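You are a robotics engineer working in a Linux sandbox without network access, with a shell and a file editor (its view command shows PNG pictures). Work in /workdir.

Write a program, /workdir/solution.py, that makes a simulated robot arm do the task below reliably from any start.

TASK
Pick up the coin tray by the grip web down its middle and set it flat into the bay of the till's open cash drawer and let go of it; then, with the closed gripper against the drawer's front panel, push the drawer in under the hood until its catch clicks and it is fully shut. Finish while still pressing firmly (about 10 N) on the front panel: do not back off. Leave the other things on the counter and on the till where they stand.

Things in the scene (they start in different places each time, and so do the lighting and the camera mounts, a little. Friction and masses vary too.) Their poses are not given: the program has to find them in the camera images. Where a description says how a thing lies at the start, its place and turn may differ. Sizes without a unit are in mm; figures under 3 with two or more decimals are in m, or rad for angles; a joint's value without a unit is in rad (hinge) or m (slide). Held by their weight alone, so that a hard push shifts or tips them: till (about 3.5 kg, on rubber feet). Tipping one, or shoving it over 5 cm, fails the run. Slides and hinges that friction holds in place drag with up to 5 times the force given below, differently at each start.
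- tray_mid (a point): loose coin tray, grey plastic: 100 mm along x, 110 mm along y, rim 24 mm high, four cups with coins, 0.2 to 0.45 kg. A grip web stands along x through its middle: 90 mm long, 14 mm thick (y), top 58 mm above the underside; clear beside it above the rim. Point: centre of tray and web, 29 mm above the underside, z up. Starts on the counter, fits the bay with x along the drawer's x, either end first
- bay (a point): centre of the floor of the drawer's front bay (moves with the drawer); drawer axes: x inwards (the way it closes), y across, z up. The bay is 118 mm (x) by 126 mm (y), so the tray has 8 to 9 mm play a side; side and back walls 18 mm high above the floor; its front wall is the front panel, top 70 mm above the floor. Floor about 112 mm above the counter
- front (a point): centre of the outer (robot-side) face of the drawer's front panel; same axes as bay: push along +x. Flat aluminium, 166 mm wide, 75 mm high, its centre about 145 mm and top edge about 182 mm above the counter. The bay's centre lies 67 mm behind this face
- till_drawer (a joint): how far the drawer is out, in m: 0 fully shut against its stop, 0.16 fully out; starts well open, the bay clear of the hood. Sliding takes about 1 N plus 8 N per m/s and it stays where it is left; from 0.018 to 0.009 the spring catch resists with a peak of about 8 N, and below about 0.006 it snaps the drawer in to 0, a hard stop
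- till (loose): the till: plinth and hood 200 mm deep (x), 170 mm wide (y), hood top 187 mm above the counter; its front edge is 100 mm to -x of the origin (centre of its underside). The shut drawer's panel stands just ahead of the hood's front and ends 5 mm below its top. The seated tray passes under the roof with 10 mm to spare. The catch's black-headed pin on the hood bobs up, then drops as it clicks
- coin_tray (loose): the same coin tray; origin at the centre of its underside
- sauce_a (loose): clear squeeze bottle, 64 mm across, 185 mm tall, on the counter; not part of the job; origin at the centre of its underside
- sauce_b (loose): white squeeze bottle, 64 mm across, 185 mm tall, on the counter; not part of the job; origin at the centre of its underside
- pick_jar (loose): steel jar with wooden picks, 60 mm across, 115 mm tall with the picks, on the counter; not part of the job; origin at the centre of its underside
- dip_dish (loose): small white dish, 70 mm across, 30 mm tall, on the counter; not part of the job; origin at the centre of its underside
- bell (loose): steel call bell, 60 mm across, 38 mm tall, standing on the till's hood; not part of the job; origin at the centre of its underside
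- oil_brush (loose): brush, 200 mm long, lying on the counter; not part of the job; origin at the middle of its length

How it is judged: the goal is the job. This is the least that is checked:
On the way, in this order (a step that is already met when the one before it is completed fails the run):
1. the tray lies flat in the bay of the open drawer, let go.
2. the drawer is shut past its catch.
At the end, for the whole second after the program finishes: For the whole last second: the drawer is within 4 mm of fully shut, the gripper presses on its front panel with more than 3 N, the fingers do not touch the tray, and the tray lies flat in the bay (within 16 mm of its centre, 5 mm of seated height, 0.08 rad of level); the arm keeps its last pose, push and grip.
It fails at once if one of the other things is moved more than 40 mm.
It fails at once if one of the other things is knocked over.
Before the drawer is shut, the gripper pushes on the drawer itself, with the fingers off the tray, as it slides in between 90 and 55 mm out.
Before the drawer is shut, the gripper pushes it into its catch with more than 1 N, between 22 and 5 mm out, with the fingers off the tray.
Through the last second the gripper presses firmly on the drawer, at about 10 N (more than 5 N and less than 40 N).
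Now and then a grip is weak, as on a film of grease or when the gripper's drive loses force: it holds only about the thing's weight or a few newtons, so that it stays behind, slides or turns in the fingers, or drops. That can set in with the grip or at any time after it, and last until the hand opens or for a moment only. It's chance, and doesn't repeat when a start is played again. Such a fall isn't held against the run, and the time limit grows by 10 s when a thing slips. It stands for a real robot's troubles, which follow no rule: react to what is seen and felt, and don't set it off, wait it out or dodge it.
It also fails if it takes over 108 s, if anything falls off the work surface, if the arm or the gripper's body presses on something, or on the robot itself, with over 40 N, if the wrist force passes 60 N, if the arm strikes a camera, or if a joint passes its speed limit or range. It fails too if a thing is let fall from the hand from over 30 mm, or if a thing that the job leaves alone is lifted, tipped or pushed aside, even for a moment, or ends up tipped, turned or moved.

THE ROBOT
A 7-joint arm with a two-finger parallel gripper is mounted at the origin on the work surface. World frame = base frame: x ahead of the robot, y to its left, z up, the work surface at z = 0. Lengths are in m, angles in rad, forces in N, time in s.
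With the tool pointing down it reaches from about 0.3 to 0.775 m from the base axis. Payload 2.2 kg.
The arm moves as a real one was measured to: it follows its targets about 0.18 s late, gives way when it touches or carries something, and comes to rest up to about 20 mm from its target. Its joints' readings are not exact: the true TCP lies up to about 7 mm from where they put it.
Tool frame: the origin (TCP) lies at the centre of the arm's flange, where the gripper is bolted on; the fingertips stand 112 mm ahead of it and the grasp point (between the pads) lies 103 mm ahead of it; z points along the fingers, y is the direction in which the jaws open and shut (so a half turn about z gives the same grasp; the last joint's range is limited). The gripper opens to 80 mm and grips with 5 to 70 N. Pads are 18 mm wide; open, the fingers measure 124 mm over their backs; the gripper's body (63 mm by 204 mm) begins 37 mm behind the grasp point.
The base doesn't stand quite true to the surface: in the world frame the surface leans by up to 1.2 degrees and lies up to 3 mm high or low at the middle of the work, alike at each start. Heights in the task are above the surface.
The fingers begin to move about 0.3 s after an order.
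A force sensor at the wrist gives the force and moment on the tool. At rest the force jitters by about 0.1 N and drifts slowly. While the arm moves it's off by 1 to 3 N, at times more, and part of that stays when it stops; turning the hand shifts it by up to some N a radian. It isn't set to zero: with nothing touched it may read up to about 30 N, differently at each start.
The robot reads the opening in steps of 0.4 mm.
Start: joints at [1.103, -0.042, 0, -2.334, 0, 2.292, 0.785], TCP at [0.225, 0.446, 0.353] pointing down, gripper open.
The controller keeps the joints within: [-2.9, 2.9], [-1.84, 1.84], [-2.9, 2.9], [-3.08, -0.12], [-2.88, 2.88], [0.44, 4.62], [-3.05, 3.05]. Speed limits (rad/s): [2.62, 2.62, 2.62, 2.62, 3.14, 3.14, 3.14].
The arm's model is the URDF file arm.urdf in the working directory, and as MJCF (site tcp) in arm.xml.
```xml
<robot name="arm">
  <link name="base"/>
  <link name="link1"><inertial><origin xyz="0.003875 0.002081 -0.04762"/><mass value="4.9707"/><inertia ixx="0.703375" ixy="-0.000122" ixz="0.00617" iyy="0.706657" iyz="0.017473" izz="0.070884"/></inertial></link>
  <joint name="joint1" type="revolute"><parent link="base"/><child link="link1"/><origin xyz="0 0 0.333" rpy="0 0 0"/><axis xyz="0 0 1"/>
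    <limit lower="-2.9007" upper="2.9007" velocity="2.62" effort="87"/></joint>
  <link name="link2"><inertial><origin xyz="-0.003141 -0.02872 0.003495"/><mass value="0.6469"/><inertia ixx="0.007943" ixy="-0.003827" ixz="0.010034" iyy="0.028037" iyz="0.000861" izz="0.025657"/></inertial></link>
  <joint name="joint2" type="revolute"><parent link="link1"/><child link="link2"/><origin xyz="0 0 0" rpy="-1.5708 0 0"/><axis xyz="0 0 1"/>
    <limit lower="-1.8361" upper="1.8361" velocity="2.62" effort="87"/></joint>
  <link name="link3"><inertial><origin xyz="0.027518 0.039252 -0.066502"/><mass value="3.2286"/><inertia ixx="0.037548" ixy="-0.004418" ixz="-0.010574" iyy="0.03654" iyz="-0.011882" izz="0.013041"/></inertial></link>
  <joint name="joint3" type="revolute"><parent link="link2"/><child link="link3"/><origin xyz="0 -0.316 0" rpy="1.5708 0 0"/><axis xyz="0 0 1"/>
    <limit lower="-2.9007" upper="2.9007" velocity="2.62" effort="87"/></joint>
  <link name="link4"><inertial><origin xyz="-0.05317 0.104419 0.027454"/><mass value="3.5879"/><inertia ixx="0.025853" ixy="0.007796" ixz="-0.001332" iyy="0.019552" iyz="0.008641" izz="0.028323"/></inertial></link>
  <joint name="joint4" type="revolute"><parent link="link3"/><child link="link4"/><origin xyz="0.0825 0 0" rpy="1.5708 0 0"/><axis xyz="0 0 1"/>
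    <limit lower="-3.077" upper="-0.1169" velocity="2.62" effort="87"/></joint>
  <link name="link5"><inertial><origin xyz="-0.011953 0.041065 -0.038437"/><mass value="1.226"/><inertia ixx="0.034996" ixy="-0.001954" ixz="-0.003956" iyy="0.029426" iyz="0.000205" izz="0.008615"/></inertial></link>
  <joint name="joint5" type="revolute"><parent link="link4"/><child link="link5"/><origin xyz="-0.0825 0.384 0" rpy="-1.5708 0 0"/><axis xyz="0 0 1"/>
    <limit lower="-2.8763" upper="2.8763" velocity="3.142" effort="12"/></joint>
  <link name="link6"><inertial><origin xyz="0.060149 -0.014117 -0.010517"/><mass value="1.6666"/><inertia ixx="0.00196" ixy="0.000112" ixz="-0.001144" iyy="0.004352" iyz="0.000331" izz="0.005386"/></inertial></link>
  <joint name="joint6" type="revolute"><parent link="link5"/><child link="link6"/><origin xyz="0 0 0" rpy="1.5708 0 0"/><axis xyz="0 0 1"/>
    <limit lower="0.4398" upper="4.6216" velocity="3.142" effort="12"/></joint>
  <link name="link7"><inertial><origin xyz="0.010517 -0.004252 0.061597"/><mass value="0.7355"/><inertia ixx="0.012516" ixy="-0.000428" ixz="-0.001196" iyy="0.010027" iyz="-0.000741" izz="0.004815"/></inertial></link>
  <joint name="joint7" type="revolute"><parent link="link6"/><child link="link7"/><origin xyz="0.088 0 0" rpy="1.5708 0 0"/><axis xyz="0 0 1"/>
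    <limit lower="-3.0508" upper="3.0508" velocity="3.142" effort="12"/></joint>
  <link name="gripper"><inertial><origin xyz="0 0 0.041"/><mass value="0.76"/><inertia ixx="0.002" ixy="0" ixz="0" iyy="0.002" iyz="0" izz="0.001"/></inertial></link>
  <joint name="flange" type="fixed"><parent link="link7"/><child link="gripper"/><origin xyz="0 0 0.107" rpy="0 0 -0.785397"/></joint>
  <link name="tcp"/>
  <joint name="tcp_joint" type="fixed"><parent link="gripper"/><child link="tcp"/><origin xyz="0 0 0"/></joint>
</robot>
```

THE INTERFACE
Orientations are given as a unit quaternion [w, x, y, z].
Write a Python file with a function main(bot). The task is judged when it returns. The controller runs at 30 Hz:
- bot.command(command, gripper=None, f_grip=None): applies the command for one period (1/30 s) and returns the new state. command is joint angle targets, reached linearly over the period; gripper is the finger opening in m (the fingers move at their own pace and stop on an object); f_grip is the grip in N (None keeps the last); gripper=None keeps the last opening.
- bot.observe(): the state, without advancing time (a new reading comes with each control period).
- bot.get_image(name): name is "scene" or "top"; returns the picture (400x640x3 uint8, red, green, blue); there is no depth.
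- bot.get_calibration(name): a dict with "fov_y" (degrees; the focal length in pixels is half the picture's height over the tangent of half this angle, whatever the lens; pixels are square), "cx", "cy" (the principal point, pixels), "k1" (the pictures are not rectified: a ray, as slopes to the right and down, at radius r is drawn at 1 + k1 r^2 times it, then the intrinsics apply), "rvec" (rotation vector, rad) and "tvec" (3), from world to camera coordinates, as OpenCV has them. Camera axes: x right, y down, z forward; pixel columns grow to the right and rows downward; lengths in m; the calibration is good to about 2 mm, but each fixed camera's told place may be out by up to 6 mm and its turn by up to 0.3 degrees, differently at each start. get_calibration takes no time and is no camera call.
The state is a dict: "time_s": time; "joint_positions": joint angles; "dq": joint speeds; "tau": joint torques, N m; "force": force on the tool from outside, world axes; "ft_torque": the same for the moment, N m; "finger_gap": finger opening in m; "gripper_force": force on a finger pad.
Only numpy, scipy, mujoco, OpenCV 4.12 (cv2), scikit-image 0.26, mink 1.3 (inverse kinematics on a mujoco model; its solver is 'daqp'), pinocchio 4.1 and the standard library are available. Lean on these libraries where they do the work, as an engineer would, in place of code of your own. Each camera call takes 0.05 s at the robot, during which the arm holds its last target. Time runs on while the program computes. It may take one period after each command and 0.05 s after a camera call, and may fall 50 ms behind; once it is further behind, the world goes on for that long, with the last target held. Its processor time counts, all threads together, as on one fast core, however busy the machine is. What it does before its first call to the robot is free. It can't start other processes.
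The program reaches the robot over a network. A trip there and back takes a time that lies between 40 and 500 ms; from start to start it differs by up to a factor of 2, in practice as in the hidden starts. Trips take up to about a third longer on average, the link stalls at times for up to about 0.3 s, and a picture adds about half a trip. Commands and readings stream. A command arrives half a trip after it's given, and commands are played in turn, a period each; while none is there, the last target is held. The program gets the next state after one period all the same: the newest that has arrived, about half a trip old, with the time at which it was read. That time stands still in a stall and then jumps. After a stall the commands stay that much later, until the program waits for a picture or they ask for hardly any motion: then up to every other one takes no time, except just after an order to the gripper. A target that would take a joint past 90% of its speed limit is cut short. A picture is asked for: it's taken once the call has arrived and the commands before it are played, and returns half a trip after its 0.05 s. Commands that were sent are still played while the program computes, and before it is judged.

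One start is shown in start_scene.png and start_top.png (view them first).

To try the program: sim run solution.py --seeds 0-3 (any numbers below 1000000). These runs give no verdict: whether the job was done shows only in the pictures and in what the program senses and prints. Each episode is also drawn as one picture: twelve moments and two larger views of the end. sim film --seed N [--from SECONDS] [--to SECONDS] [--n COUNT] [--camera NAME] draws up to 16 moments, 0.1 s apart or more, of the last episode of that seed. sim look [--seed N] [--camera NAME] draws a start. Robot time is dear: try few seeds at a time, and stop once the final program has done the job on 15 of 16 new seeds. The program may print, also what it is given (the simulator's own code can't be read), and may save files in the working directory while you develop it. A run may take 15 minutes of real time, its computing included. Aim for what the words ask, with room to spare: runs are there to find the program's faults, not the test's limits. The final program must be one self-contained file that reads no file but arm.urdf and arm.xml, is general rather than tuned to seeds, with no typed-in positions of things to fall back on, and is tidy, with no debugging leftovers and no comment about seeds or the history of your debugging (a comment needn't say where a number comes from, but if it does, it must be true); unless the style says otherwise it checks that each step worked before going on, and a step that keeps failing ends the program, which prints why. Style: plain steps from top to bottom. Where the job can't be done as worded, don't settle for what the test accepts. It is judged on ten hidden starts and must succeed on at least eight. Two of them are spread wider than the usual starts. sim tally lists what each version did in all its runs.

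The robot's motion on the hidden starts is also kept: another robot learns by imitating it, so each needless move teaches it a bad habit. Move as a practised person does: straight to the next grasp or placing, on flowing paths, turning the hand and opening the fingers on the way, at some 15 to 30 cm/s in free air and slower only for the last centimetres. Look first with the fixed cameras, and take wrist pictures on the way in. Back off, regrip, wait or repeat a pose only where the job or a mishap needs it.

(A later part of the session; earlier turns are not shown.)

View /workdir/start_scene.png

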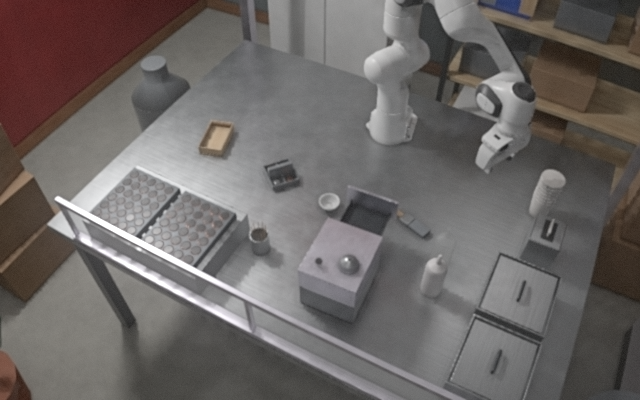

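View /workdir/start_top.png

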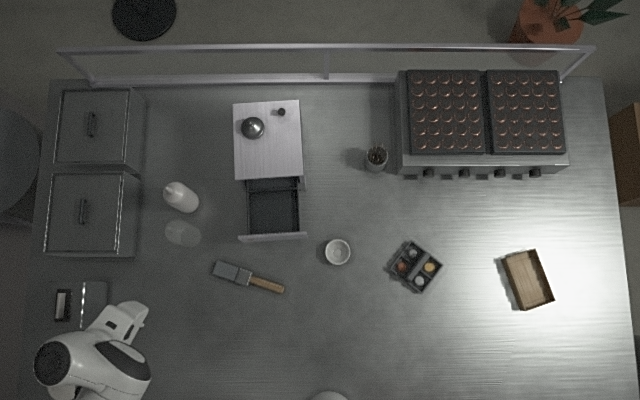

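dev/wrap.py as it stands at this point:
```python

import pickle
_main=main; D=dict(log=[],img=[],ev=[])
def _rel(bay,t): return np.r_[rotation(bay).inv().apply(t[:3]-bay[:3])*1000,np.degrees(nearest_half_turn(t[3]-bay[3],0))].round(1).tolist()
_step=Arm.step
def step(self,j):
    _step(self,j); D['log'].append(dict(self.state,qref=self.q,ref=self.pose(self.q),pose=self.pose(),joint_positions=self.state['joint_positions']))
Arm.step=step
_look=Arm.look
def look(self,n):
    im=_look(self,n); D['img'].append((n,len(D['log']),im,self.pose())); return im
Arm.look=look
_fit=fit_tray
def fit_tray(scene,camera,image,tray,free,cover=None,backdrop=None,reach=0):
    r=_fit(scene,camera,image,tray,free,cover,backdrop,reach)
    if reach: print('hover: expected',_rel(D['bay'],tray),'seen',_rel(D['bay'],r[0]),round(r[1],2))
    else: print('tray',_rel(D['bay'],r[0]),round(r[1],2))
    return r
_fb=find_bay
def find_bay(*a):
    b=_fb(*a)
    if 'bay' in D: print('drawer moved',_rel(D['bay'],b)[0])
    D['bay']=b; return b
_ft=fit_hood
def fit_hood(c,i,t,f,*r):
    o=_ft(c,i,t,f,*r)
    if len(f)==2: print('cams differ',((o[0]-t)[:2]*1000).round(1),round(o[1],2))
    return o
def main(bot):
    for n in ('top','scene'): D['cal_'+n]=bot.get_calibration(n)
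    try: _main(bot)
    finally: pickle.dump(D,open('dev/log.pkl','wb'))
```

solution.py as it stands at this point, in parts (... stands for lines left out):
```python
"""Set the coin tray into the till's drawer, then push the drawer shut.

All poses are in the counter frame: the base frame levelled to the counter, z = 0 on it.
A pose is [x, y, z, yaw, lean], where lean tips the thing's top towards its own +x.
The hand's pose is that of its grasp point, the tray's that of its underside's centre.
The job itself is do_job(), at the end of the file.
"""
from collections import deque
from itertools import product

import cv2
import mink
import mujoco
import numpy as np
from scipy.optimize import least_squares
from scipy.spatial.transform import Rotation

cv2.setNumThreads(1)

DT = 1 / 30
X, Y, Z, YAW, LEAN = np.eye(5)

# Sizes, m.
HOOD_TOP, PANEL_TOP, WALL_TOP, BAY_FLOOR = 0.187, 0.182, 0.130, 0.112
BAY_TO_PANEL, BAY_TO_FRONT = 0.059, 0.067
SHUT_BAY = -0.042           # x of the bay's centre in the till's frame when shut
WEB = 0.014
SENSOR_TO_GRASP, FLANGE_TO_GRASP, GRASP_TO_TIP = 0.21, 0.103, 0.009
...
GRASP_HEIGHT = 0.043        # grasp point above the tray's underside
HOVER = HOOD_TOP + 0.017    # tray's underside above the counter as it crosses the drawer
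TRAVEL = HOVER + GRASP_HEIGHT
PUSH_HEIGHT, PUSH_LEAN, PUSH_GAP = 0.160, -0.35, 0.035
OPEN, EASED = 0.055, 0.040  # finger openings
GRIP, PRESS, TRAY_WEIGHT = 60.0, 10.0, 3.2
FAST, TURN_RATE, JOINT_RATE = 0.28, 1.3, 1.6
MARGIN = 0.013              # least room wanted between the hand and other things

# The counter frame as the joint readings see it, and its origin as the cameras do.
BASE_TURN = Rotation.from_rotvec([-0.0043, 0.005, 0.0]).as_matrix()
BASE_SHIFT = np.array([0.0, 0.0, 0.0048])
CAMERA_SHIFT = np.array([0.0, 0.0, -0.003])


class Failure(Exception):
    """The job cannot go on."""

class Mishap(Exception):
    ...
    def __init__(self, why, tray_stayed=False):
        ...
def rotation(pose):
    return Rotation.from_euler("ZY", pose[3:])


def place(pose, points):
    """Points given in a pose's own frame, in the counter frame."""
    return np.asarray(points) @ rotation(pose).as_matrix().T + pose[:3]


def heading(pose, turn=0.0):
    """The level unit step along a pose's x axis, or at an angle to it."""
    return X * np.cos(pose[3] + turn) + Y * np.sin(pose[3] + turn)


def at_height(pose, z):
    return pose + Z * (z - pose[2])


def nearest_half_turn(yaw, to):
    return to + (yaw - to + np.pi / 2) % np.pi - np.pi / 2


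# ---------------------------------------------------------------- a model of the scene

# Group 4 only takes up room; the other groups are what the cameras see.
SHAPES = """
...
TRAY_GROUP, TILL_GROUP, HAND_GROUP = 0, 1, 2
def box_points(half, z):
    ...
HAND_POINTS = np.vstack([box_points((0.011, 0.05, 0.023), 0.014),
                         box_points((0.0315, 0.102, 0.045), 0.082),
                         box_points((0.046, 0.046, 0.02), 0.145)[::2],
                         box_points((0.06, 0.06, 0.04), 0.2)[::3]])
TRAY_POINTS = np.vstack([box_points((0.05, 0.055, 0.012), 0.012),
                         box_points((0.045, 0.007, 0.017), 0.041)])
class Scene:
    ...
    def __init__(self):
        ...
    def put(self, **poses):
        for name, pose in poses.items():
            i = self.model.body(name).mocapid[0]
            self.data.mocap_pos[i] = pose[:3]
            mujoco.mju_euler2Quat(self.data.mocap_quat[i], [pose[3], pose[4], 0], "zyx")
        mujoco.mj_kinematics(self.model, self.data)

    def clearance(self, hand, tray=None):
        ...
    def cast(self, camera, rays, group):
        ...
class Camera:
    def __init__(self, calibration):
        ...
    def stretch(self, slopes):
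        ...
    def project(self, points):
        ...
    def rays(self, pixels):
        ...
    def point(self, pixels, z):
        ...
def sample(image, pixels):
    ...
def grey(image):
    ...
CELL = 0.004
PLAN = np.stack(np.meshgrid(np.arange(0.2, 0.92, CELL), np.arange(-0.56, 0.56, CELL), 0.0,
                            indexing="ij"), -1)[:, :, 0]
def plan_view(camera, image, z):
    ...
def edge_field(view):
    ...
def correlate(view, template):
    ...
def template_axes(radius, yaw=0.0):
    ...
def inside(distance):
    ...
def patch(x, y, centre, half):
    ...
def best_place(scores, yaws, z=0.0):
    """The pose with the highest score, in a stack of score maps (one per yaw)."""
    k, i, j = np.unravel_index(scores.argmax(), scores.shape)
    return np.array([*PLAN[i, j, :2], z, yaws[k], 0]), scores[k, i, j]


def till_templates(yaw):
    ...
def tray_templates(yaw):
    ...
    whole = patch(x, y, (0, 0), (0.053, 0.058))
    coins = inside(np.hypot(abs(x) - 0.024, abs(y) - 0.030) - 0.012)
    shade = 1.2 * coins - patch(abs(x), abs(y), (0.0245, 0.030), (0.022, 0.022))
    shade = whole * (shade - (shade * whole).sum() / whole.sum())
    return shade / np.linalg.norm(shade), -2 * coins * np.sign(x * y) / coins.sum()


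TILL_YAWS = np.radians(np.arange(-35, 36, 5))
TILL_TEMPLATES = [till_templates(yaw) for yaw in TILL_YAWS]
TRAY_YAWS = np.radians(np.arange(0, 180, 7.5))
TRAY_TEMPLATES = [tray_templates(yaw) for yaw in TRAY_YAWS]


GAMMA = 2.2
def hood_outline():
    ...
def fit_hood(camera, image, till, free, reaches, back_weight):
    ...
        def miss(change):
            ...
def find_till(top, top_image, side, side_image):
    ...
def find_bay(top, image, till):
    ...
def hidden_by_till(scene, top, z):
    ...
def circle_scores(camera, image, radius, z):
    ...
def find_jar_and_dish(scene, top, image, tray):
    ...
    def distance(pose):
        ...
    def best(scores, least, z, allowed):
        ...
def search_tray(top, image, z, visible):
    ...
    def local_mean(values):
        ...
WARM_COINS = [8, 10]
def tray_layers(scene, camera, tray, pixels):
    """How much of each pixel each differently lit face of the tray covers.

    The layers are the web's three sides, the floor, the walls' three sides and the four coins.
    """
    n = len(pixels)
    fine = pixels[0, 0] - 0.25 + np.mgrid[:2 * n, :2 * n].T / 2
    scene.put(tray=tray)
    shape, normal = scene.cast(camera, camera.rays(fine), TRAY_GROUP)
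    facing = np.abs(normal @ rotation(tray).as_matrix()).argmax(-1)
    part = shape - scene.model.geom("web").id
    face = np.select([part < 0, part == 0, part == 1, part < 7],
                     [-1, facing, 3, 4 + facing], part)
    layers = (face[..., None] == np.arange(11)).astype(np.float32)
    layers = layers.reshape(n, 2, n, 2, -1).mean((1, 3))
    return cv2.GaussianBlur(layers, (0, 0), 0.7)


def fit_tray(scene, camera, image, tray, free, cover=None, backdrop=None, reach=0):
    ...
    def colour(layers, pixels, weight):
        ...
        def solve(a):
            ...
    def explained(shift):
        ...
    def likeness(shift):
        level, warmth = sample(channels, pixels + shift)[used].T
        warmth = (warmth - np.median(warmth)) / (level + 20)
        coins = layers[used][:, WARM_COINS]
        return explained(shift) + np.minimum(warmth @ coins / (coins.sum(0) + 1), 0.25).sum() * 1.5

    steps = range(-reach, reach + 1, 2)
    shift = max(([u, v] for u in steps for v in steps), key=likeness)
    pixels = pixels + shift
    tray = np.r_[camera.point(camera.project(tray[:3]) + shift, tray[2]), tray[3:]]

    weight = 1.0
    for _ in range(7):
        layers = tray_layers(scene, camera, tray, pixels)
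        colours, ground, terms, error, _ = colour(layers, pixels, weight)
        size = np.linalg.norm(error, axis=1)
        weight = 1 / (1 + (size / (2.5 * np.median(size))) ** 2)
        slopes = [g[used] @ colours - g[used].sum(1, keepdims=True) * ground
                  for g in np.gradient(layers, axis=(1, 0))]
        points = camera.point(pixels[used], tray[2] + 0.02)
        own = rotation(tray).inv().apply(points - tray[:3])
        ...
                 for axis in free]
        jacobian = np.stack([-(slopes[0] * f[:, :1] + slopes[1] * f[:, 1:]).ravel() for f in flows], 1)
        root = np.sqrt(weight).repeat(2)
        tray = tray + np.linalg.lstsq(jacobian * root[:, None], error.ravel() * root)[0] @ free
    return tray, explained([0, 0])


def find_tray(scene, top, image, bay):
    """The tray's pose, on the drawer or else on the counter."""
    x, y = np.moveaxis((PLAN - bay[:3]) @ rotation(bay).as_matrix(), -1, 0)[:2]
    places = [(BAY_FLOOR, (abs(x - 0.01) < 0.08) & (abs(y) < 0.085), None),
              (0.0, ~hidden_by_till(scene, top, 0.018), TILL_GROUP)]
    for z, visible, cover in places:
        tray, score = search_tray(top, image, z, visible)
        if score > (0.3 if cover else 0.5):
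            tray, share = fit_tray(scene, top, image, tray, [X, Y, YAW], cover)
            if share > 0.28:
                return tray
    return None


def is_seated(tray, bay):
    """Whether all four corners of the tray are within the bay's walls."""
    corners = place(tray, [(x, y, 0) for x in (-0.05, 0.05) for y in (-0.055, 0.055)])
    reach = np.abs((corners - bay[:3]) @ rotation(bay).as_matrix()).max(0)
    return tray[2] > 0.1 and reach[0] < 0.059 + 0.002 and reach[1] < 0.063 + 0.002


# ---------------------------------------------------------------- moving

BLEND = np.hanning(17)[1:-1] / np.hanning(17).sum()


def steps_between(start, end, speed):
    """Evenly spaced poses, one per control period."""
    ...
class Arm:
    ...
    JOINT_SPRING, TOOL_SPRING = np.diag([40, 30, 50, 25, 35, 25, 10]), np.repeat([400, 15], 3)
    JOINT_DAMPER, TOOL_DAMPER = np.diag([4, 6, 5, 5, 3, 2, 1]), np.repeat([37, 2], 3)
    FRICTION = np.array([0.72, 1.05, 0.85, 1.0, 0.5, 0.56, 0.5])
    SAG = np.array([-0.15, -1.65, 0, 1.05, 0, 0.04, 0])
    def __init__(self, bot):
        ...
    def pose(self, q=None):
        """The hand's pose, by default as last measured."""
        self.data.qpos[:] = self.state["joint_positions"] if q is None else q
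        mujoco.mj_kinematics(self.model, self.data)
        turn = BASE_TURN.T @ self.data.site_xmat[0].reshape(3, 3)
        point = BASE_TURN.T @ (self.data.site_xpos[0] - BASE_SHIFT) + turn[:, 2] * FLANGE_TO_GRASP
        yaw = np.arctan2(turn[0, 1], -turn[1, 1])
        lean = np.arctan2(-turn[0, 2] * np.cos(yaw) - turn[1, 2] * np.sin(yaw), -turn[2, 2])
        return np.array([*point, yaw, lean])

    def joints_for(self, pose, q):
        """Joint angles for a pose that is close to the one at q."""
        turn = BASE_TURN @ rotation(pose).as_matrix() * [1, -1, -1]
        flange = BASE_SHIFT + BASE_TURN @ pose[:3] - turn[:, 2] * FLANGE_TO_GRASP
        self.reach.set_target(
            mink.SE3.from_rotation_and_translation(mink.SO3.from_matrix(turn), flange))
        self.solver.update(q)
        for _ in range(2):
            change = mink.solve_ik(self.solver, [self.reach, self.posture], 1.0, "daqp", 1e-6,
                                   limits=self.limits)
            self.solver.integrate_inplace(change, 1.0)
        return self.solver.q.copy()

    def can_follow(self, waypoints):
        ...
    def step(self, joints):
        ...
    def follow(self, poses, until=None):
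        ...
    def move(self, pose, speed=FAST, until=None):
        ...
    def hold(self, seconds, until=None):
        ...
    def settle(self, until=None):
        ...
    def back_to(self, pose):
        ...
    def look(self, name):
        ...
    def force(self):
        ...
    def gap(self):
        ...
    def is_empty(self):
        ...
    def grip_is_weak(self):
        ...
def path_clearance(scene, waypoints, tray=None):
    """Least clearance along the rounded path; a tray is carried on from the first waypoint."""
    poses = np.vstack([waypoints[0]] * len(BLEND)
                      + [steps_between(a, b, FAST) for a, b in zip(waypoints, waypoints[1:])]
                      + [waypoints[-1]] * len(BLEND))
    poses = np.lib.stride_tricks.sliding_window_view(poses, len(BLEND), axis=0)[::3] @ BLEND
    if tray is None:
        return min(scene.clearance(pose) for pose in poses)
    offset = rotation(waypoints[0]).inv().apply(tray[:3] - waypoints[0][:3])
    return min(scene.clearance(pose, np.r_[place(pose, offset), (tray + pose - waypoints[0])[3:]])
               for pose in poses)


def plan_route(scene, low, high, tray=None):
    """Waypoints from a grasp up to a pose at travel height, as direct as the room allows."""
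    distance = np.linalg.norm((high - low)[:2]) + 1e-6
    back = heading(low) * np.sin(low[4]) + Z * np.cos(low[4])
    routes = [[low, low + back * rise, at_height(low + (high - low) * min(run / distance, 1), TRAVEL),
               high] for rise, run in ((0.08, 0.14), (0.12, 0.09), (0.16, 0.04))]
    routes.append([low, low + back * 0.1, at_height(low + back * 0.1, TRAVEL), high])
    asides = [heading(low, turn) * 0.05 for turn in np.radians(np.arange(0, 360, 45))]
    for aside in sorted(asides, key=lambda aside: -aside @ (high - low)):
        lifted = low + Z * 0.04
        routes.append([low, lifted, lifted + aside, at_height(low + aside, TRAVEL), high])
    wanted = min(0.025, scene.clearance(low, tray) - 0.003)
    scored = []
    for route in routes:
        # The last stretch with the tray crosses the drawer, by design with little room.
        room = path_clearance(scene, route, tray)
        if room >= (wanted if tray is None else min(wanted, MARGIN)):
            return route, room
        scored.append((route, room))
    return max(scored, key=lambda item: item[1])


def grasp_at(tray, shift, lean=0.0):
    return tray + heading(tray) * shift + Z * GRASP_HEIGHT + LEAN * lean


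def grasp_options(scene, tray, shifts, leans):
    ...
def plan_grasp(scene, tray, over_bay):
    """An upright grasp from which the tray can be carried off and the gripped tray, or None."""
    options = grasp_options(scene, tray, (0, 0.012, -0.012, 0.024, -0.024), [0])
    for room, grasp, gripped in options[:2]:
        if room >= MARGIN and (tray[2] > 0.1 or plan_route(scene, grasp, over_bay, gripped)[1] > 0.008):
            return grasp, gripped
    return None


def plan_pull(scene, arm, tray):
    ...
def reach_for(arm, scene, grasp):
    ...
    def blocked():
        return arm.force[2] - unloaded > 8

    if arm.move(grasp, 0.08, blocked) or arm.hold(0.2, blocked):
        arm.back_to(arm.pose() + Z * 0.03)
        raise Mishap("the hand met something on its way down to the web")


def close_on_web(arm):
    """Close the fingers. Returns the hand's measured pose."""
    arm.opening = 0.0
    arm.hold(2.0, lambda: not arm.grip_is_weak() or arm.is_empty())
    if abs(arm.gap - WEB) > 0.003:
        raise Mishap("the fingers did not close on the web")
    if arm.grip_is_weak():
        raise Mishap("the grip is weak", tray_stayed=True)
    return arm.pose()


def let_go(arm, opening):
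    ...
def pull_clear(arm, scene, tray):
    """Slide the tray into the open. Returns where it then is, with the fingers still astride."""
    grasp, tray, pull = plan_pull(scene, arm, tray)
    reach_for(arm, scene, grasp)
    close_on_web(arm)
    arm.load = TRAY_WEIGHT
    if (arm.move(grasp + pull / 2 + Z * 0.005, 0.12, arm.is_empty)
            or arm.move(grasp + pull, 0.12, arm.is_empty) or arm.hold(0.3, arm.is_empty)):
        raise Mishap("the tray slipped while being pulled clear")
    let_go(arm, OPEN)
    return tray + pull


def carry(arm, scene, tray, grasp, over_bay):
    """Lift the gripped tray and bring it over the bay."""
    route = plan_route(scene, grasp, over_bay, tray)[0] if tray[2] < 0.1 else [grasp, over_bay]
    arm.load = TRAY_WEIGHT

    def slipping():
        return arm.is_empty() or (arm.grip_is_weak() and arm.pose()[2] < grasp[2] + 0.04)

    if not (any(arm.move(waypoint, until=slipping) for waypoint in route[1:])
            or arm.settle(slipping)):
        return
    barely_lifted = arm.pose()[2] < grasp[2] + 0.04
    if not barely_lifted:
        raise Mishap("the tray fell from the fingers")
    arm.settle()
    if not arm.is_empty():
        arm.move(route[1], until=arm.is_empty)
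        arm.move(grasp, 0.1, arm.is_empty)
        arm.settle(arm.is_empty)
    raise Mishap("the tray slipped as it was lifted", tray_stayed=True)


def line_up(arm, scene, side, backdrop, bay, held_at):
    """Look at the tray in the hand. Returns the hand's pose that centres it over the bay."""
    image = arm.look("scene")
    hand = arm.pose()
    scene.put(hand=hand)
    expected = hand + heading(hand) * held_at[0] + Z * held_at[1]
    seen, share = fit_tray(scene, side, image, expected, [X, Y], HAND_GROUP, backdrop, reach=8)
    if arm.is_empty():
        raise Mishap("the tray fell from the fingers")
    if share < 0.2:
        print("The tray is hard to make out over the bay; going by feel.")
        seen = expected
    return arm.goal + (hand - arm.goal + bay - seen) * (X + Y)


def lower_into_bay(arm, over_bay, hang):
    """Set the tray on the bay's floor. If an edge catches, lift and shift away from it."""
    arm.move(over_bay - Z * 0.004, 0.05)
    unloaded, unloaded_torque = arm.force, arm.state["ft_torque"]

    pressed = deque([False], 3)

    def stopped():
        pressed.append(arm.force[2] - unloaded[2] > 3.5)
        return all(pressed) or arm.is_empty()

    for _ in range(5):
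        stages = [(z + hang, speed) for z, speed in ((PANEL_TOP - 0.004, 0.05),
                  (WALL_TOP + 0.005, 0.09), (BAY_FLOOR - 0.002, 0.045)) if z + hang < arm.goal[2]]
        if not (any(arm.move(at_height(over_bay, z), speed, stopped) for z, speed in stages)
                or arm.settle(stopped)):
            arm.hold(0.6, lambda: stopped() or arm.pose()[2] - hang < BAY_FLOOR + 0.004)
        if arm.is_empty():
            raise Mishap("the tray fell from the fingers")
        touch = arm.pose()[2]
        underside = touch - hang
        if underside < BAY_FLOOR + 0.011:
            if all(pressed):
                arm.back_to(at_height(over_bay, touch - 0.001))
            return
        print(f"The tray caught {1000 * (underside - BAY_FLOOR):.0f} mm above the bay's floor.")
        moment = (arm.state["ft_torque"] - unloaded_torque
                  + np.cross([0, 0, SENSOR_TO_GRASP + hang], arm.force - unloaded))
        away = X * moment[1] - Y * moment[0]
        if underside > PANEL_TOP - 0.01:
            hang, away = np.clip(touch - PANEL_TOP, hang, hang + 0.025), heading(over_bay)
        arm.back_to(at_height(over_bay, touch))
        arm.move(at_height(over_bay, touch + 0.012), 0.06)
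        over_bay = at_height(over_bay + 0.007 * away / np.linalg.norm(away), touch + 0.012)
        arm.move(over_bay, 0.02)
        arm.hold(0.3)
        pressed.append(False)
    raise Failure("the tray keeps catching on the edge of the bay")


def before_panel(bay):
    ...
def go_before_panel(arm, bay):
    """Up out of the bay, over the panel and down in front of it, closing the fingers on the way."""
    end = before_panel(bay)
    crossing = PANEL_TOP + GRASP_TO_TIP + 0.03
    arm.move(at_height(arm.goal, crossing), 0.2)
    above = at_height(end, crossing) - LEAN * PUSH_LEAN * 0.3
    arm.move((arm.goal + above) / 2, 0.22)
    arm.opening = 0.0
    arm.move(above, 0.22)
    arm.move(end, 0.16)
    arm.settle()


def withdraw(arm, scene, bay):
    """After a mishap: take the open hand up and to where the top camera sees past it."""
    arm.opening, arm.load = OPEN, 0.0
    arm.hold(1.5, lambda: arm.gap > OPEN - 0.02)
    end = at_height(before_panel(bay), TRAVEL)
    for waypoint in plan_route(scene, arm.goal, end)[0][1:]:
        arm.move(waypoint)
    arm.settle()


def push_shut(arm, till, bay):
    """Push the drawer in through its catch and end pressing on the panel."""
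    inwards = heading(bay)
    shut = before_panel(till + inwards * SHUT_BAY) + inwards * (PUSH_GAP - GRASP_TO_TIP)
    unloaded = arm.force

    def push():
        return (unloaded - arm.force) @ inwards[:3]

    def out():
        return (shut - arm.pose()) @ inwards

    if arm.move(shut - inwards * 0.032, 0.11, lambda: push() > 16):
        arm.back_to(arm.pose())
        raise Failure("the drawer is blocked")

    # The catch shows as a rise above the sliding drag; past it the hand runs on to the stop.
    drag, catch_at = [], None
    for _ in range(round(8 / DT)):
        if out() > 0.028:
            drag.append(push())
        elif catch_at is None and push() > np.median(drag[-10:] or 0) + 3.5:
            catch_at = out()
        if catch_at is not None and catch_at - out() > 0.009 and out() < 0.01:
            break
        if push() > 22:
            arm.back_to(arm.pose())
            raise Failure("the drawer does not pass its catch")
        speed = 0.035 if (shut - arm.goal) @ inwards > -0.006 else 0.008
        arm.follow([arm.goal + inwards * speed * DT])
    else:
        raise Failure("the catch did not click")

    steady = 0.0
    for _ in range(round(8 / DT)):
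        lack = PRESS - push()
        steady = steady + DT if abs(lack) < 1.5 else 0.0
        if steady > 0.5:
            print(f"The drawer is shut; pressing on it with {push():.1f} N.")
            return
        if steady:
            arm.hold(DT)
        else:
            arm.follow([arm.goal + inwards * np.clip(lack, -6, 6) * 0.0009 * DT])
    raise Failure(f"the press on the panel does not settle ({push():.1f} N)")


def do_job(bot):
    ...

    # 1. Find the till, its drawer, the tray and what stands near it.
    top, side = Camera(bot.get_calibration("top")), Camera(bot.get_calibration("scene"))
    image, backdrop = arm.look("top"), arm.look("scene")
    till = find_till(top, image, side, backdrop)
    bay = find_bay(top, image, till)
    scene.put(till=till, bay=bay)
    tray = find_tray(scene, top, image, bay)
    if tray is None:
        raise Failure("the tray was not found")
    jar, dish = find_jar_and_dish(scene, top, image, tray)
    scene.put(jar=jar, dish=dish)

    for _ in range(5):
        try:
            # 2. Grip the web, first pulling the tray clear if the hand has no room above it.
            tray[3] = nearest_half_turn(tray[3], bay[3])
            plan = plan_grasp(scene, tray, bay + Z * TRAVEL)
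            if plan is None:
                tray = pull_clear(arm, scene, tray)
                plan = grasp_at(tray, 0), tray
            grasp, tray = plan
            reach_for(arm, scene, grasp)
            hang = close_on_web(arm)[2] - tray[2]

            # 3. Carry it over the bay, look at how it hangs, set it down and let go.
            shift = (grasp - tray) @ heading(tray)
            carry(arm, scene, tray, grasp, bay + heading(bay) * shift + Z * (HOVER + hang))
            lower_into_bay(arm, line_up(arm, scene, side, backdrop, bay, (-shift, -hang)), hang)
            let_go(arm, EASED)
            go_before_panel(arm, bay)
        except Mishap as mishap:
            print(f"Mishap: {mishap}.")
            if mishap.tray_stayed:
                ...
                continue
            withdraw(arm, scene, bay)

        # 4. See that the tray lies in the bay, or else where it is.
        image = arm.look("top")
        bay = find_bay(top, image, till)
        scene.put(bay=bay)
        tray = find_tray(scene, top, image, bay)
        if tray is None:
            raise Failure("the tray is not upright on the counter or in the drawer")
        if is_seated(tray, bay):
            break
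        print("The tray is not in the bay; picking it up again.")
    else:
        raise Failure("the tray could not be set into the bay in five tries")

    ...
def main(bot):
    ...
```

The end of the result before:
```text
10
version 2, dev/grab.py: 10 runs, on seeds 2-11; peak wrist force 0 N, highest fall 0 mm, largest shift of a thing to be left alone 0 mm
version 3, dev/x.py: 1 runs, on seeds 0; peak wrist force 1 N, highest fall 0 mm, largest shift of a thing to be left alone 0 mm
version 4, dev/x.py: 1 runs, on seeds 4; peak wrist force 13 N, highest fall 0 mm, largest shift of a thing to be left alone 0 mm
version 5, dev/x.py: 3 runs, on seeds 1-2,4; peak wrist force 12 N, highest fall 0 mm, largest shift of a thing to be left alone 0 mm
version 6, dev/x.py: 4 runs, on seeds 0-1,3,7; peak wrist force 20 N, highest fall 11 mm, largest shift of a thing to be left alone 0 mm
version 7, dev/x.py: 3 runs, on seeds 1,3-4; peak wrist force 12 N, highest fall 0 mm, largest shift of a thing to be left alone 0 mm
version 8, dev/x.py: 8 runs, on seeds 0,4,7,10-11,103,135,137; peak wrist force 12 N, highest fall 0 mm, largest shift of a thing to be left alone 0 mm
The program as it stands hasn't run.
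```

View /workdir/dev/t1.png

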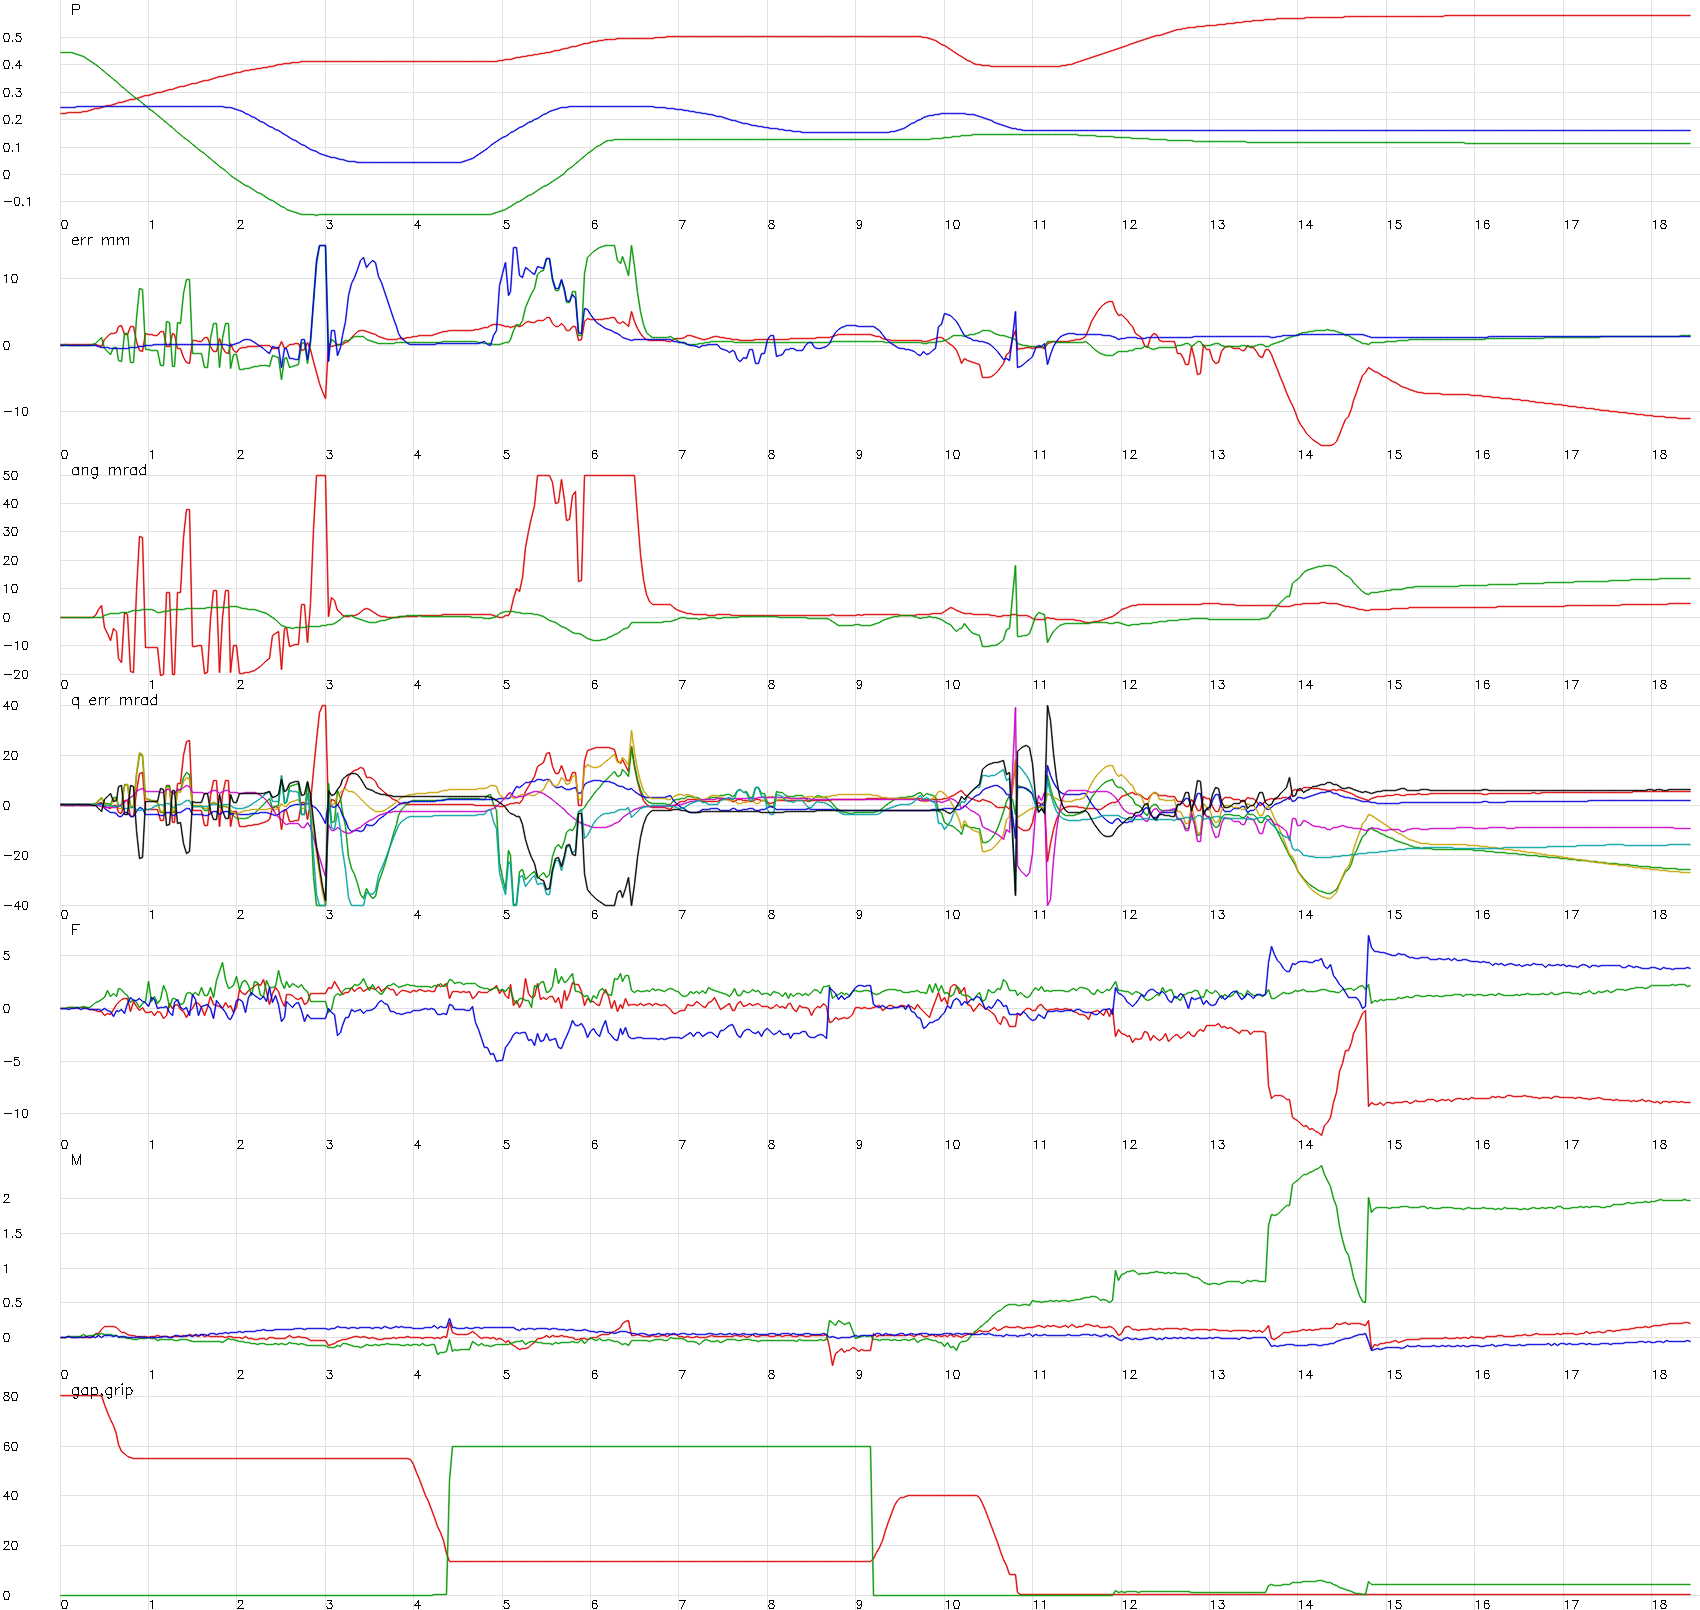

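```bash
cd /workdir; cp solution.py dev/v8.py; python - <<'E'
s=open('solution.py').read()
def rep(a,b):
    global s
    assert s.count(a)==1,(a,s.count(a)); s=s.replace(a,b)
def between(a,b,new):
    global s
    i=s.index(a); j=s.index(b,i); s=s[:i]+new+s[j:]
rep("A pose is [x, y, z, yaw, lean], where lean tips the thing's top towards its own +x.","A pose is [x, y, z, yaw, lean, roll]: turns about z, then its own y, then its own x.")
rep("X, Y, Z, YAW, LEAN = np.eye(5)","X, Y, Z, YAW, LEAN, ROLL = np.eye(6)")
rep('"ZY", pose','"ZYX", pose')
rep("[pose[3], pose[4], 0]","pose[3:]")
rep("yaws[k], 0])","yaws[k], 0, 0])")
rep("BASE_SHIFT = np.array([0.0, 0.0, 0.0048])","BASE_SHIFT = np.array([0.0, -0.004, 0.0048])")
rep("np.arange(-35, 36, 5)","np.arange(-45, 46, 5)")
between("        yaw = np.arctan2(turn[0, 1]","    def joints_for",'''        return np.r_[point, Rotation.from_matrix(turn * [1, -1, -1]).as_euler("ZYX")]

''')
rep('''def heading(pose''','''def relative(pose, points):
    """Points given in the counter frame, in a pose's own frame."""
    return (points - pose[:3]) @ rotation(pose).as_matrix()


def heading(pose''')
rep("own = rotation(tray).inv().apply(points - tray[:3])","own = relative(tray, points)")
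rep("offset = rotation(waypoints[0]).inv().apply(tray[:3] - waypoints[0][:3])","offset = relative(waypoints[0], tray[:3])")
between("def find_tray(","# ---------------------------------------------------------------- moving",'''def find_tray(scene, top, image, bay, may_be_tilted):
    """The tray's pose, on the drawer or else on the counter."""
    x, y, _ = relative(bay, PLAN).transpose(2, 0, 1)
    places = [(BAY_FLOOR, (abs(x - 0.01) < 0.08) & (abs(y) < 0.085), None, 0.45),
              (0.0, ~hidden_by_till(scene, top, 0.018), TILL_GROUP, 0.28)]
    for z, visible, cover, least in places:
        tray, score = search_tray(top, image, z, visible)
        if score < least:
            continue
        tray, share = fit_tray(scene, top, image, tray, [X, Y, YAW], cover)
        if may_be_tilted:
            tilted = tray
            for _ in range(2):
                tilted, tilted_share = fit_tray(scene, top, image, tilted,
                                                [X, Y, YAW, LEAN, ROLL], cover)
                tilted[2] = z + np.abs(np.sin(tilted[4:])) @ [0.05, 0.055]
            if np.abs(tilted[4:]).max() > 0.09:
                tray, share = tilted, tilted_share
        if share > 0.28:
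            return tray
    raise Failure("the tray is not to be seen upright on the counter or in the drawer")


def is_seated(tray, bay):
    """Whether the tray lies level on the bay's floor, its corners within the walls."""
    corners = place(tray, [(x, y, 0) for x in (-0.05, 0.05) for y in (-0.055, 0.055)])
    return (np.abs(relative(bay + Z * BAY_FLOOR, corners)) < [0.064, 0.068, 0.002]).all()


''')
between("    back = heading(low) * np.sin","    asides =",'''    back = np.r_[rotation(low).as_matrix()[:, 2], 0, 0, 0]
    headroom = max(high[2] - low[2], 0) / back[2]
    routes = []
    for rise, run in ((0.08, 0.14), (0.12, 0.09), (0.16, 0.04)):
        aloft = at_height(low + (high - low) * min(run / distance, 1), high[2])
        routes.append([low, low + back * min(rise, headroom), aloft, high])
    drawn_back = low + back * min(0.1, headroom)
    routes.append([low, drawn_back, at_height(drawn_back, high[2]), high])
''')
rep("at_height(low + aside, TRAVEL)","at_height(low + aside, high[2])")
rep("    return tray + heading(tray) * shift + Z * GRASP_HEIGHT + LEAN * lean","    return np.r_[place(tray, [shift, 0, GRASP_HEIGHT]), tray[3:]] + LEAN * lean")
rep("room >= MARGIN and (tray[2] > 0.1 or plan_route(scene, grasp, over_bay, gripped)[1] > 0.008):","tray[2] > 0.1 or (room >= MARGIN and plan_route(scene, grasp, over_bay, gripped)[1] > 0.008):")
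rep('''def nearest_half_turn(yaw, to):
    return to + (yaw - to + np.pi / 2) % np.pi - np.pi / 2
''','''def facing(tray, yaw):
    """The tray's pose, told with that end first which points nearest to this yaw."""
    half_turns = round((tray[3] - yaw) / np.pi)
    return np.r_[tray[:3], tray[3] - half_turns * np.pi, tray[4:] * (-1) ** half_turns]
''')
rep("    facing = np.abs(normal","    side = np.abs(normal"); rep("[-1, facing, 3, 4 + facing]","[-1, side, 3, 4 + side]")
rep("            tray[3] = nearest_half_turn(tray[3], bay[3])\n","            tray = facing(tray, bay[3])\n")
rep("            hang = close_on_web(arm)[2] - tray[2]\n","            close_on_web(arm)\n")
rep("            shift = (grasp - tray) @ heading(tray)\n","            shift, _, hang = relative(tray, arm.pose()[:3])\n")
between('    """Close the fingers. Returns','    if abs(arm.gap - WEB)','''    arm.opening = 0.0
    arm.hold(2.0, lambda: arm.gap < WEB + 0.002)
    arm.hold(0.3, lambda: not arm.grip_is_weak())
''')
rep('''        raise Mishap("the grip is weak", tray_stayed=True)
    return arm.pose()
''','''        raise Mishap("the grip is weak", tray_stayed=True)
''')
rep("plan_route(scene, grasp, over_bay, tray)[0] if tray[2] < 0.1 else [grasp, over_bay]","plan_route(scene, grasp, over_bay, tray)[0]")
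rep("    barely_lifted = arm.pose()[2] < grasp[2] + 0.04\n    if not barely_lifted:\n","    if arm.pose()[2] > grasp[2] + 0.04:\n")
rep("    if share < 0.2:","    if share < 0.2 or np.linalg.norm(seen - expected) > 0.035:")
rep("(hand - arm.goal + bay - seen) * (X + Y)","(hand - arm.goal + bay - seen) * (X + Y) - heading(bay) * LANDING_CREEP")
rep("MARGIN = 0.013 ","LANDING_CREEP = 0.0015      # how far the tray drifts inwards as it is set down\nMARGIN = 0.013 ")
rep("    for _ in range(5):\n        stages","    for attempt in range(5):\n        stages")
rep('''        if arm.is_empty():
            raise Mishap("the tray fell from the fingers")
        touch =''','''        if arm.is_empty():
            arm.back_to(at_height(over_bay, arm.pose()[2]))
            raise Mishap("the tray fell from the fingers")
        touch =''')
rep("        if underside < BAY_FLOOR + 0.011:\n","""        # A tray that has slid or turned in the fingers lands early wherever it is lowered.
        if underside < BAY_FLOOR + (0.011 if attempt < 2 else 0.024):
""")
rep("    end = at_height(before_panel(bay), TRAVEL)\n","    end = bay - heading(bay) * 0.1 + Y * 0.12 + Z * TRAVEL\n")
between("    if arm.move(shut - inwards * 0.032","    steady = 0.0",'''    drag = deque([0.0], 12)

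    def blocked():
        drag.append(push())
        return push() > 16

    if arm.move(shut - inwards * 0.032, 0.11, blocked):
        arm.back_to(arm.pose())
        raise Failure("the drawer is blocked")

    # The catch shows as a rise above the sliding drag; past it the hand runs on to the stop.
    resisting, catch_at = deque([False], 3), None
    for _ in range(round(8 / DT)):
        if out() > 0.04:
            drag.append(push())
        resisting.append(out() < 0.04 and push() > np.median(drag) + 3.5)
        if catch_at is None and all(resisting):
            catch_at = out()
        if catch_at is not None and catch_at - out() > 0.008 and out() < 0.018:
            break
        if push() > 22:
            arm.back_to(arm.pose())
            raise Failure("the drawer does not pass its catch")
        speed = 0.035 if (shut - arm.goal) @ inwards > -0.008 else 0.008
        arm.follow([arm.goal + inwards * speed * DT])
    else:
        raise Failure("the catch did not click")

''')
rep("abs(lack) < 1.5 else","-2.5 < lack < 1.5 else")
rep("* 0.0009 * DT","* 0.002 * DT")
rep('''    tray = find_tray(scene, top, image, bay)
    if tray is None:
        raise Failure("the tray was not found")
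''','''    tray = find_tray(scene, top, image, bay, may_be_tilted=False)
''')
rep('''        tray = find_tray(scene, top, image, bay)
        if tray is None:
            raise Failure("the tray is not upright on the counter or in the drawer")
''','''        tray = find_tray(scene, top, image, bay, may_be_tilted=True)
''')
rep('''        arm.opening = 0.0
        arm.move(before_panel(bay), 0.16)
        arm.settle()
        arm.hold(0.4)
''','''        arm.opening = 0.0
        arm.move(at_height(before_panel(bay), TRAVEL))
        arm.move(before_panel(bay), 0.16)
        arm.settle()
        arm.hold(0.4)
''')
open('solution.py','w').write(s)
s=open('dev/wrap.py').read()
rep("np.degrees(nearest_half_turn(t[3]-bay[3],0))]","np.degrees(facing(t,bay[3])[3:]-bay[3:])]")
rep("    else: print('tray',_rel(D['bay'],r[0]),round(r[1],2))\n","    D['share']=r[1]\n")
s+='''
_ftr=find_tray
def find_tray(*a,**k):
    t=_ftr(*a,**k); print('tray',_rel(D['bay'],t),round(D['share'],2)); return t
_ps=push_shut
def push_shut(arm,till,bay):
    try: _ps(arm,till,bay)
    finally: print('end out',round(1000*(before_panel(till+heading(bay)*SHUT_BAY)+heading(bay)*(PUSH_GAP-GRASP_TO_TIP)-arm.pose())@heading(bay),1))
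'''
open('dev/wrap.py','w').write(s)
E
cat > dev/t9.py <<'E'
import sys,os; sys.path.insert(0,'/workdir'); os.chdir('/workdir')
from solution import *
import solution,pickle,glob,time
np.set_printoptions(precision=1,suppress=True,linewidth=180)
sc=Scene(); _f=fit_tray; _s=search_tray
def f(*a):
    r=_f(*a); print(np.degrees(r[0][4:]),round(r[1],2),end=' '); return r
def s_(*a):
    r=_s(*a); print('score',round(r[1],2),end=' '); return r
solution.fit_tray=f; solution.search_tray=s_
for fn in sorted(glob.glob('dev/r_*.pkl'))+['dev/e2_1.pkl','dev/e2_0.pkl','dev/e2_4.pkl']:
    D=pickle.load(open(fn,'rb')); top=Camera(D['cal_top']); side=Camera(D['cal_scene'])
    a,b,c=(D['img'][0][2],D['img'][1][2],D['img'][-1][2]) if 'img' in D else (D['top'][0],D['scene'][0],D['top'][-2])
    till=find_till(top,a,side,b); bay=find_bay(top,c,till); sc.put(till=till,bay=bay); t0=time.time(); print(fn[4:],end=' ')
    t=find_tray(sc,top,c,bay,True); print(relative(bay,t[:3])*1000,is_seated(t,bay),round(time.time()-t0,2))
E
OMP_NUM_THREADS=1 python dev/t9.py
```

```text
r_0.pkl score 0.68 [0. 0.] 0.53 [ 7.2 -1.1] 0.53 [6.3 1.3] 0.5 [  4.3   0.8 118.7] False 0.35
r_1.pkl score 0.76 [0. 0.] 0.43 [4.2 2.8] 0.43 [7.1 1.6] 0.43 [ -0.8  -2.1 119.7] False 0.34
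r_10.pkl score 0.7 [0. 0.] 0.57 [-4.1 -4.9] 0.51 [-6.7 -3.1] 0.52 [ -0.7   0.5 120.8] False 0.35
r_103.pkl score 0.77 [0. 0.] 0.53 [-5.2  9.3] 0.44 [-6.2 12.3] 0.43 [  2.2   1.1 129.1] False 0.35
r_11.pkl score 0.69 [0. 0.] 0.51 [0.3 0.9] 0.53 [-0.1  0.5] 0.53 [  2.3  -0.7 112. ] True 0.35
r_135.pkl score 0.77 [0. 0.] 0.46 [2.2 3.9] 0.45 [4. 6.] 0.41 [ -1.1   2.1 121.3] False 0.35
r_137.pkl score 0.81 [0. 0.] 0.38 [4.4 6.3] 0.37 [7.5 6.6] 0.37 [ -2.   -0.2 124.8] False 0.34
r_3.pkl score 0.76 [0. 0.] 0.52 [ 0.  -1.5] 0.57 [ 1.7 -0.6] 0.57 [  0.6  -2.7 112. ] True 0.34
r_4.pkl score 0.62 [0. 0.] 0.54 [7.2 1.2] 0.56 [2.9 3.2] 0.54 [  3.5   0.1 112. ] True 0.35
r_7.pkl score 0.77 [0. 0.] 0.45 [-3.6  0.4] 0.48 [-4.5  1.7] 0.47 [  1.1  -1.8 112. ] True 0.35
e2_1.pkl score 0.81 [0. 0.] 0.33 [ 3.  19.8] 0.29 [-1.  -4.8] 0.27 [ -2.7  16.6 112. ] False 0.34
e2_0.pkl score 0.7 [0. 0.] 0.46 [ 8.8 -3.8] 0.47 [8.2 1.5] 0.42 [  6.    2.7 120.5] False 0.35
e2_4.pkl score 0.28 score 0.95 [0. 0.] 0.58 [-0.1 -9.9] 0.58 [-13.3 -11. ] 0.53 [ -41.5 -284.5   22. ] False 0.48
```

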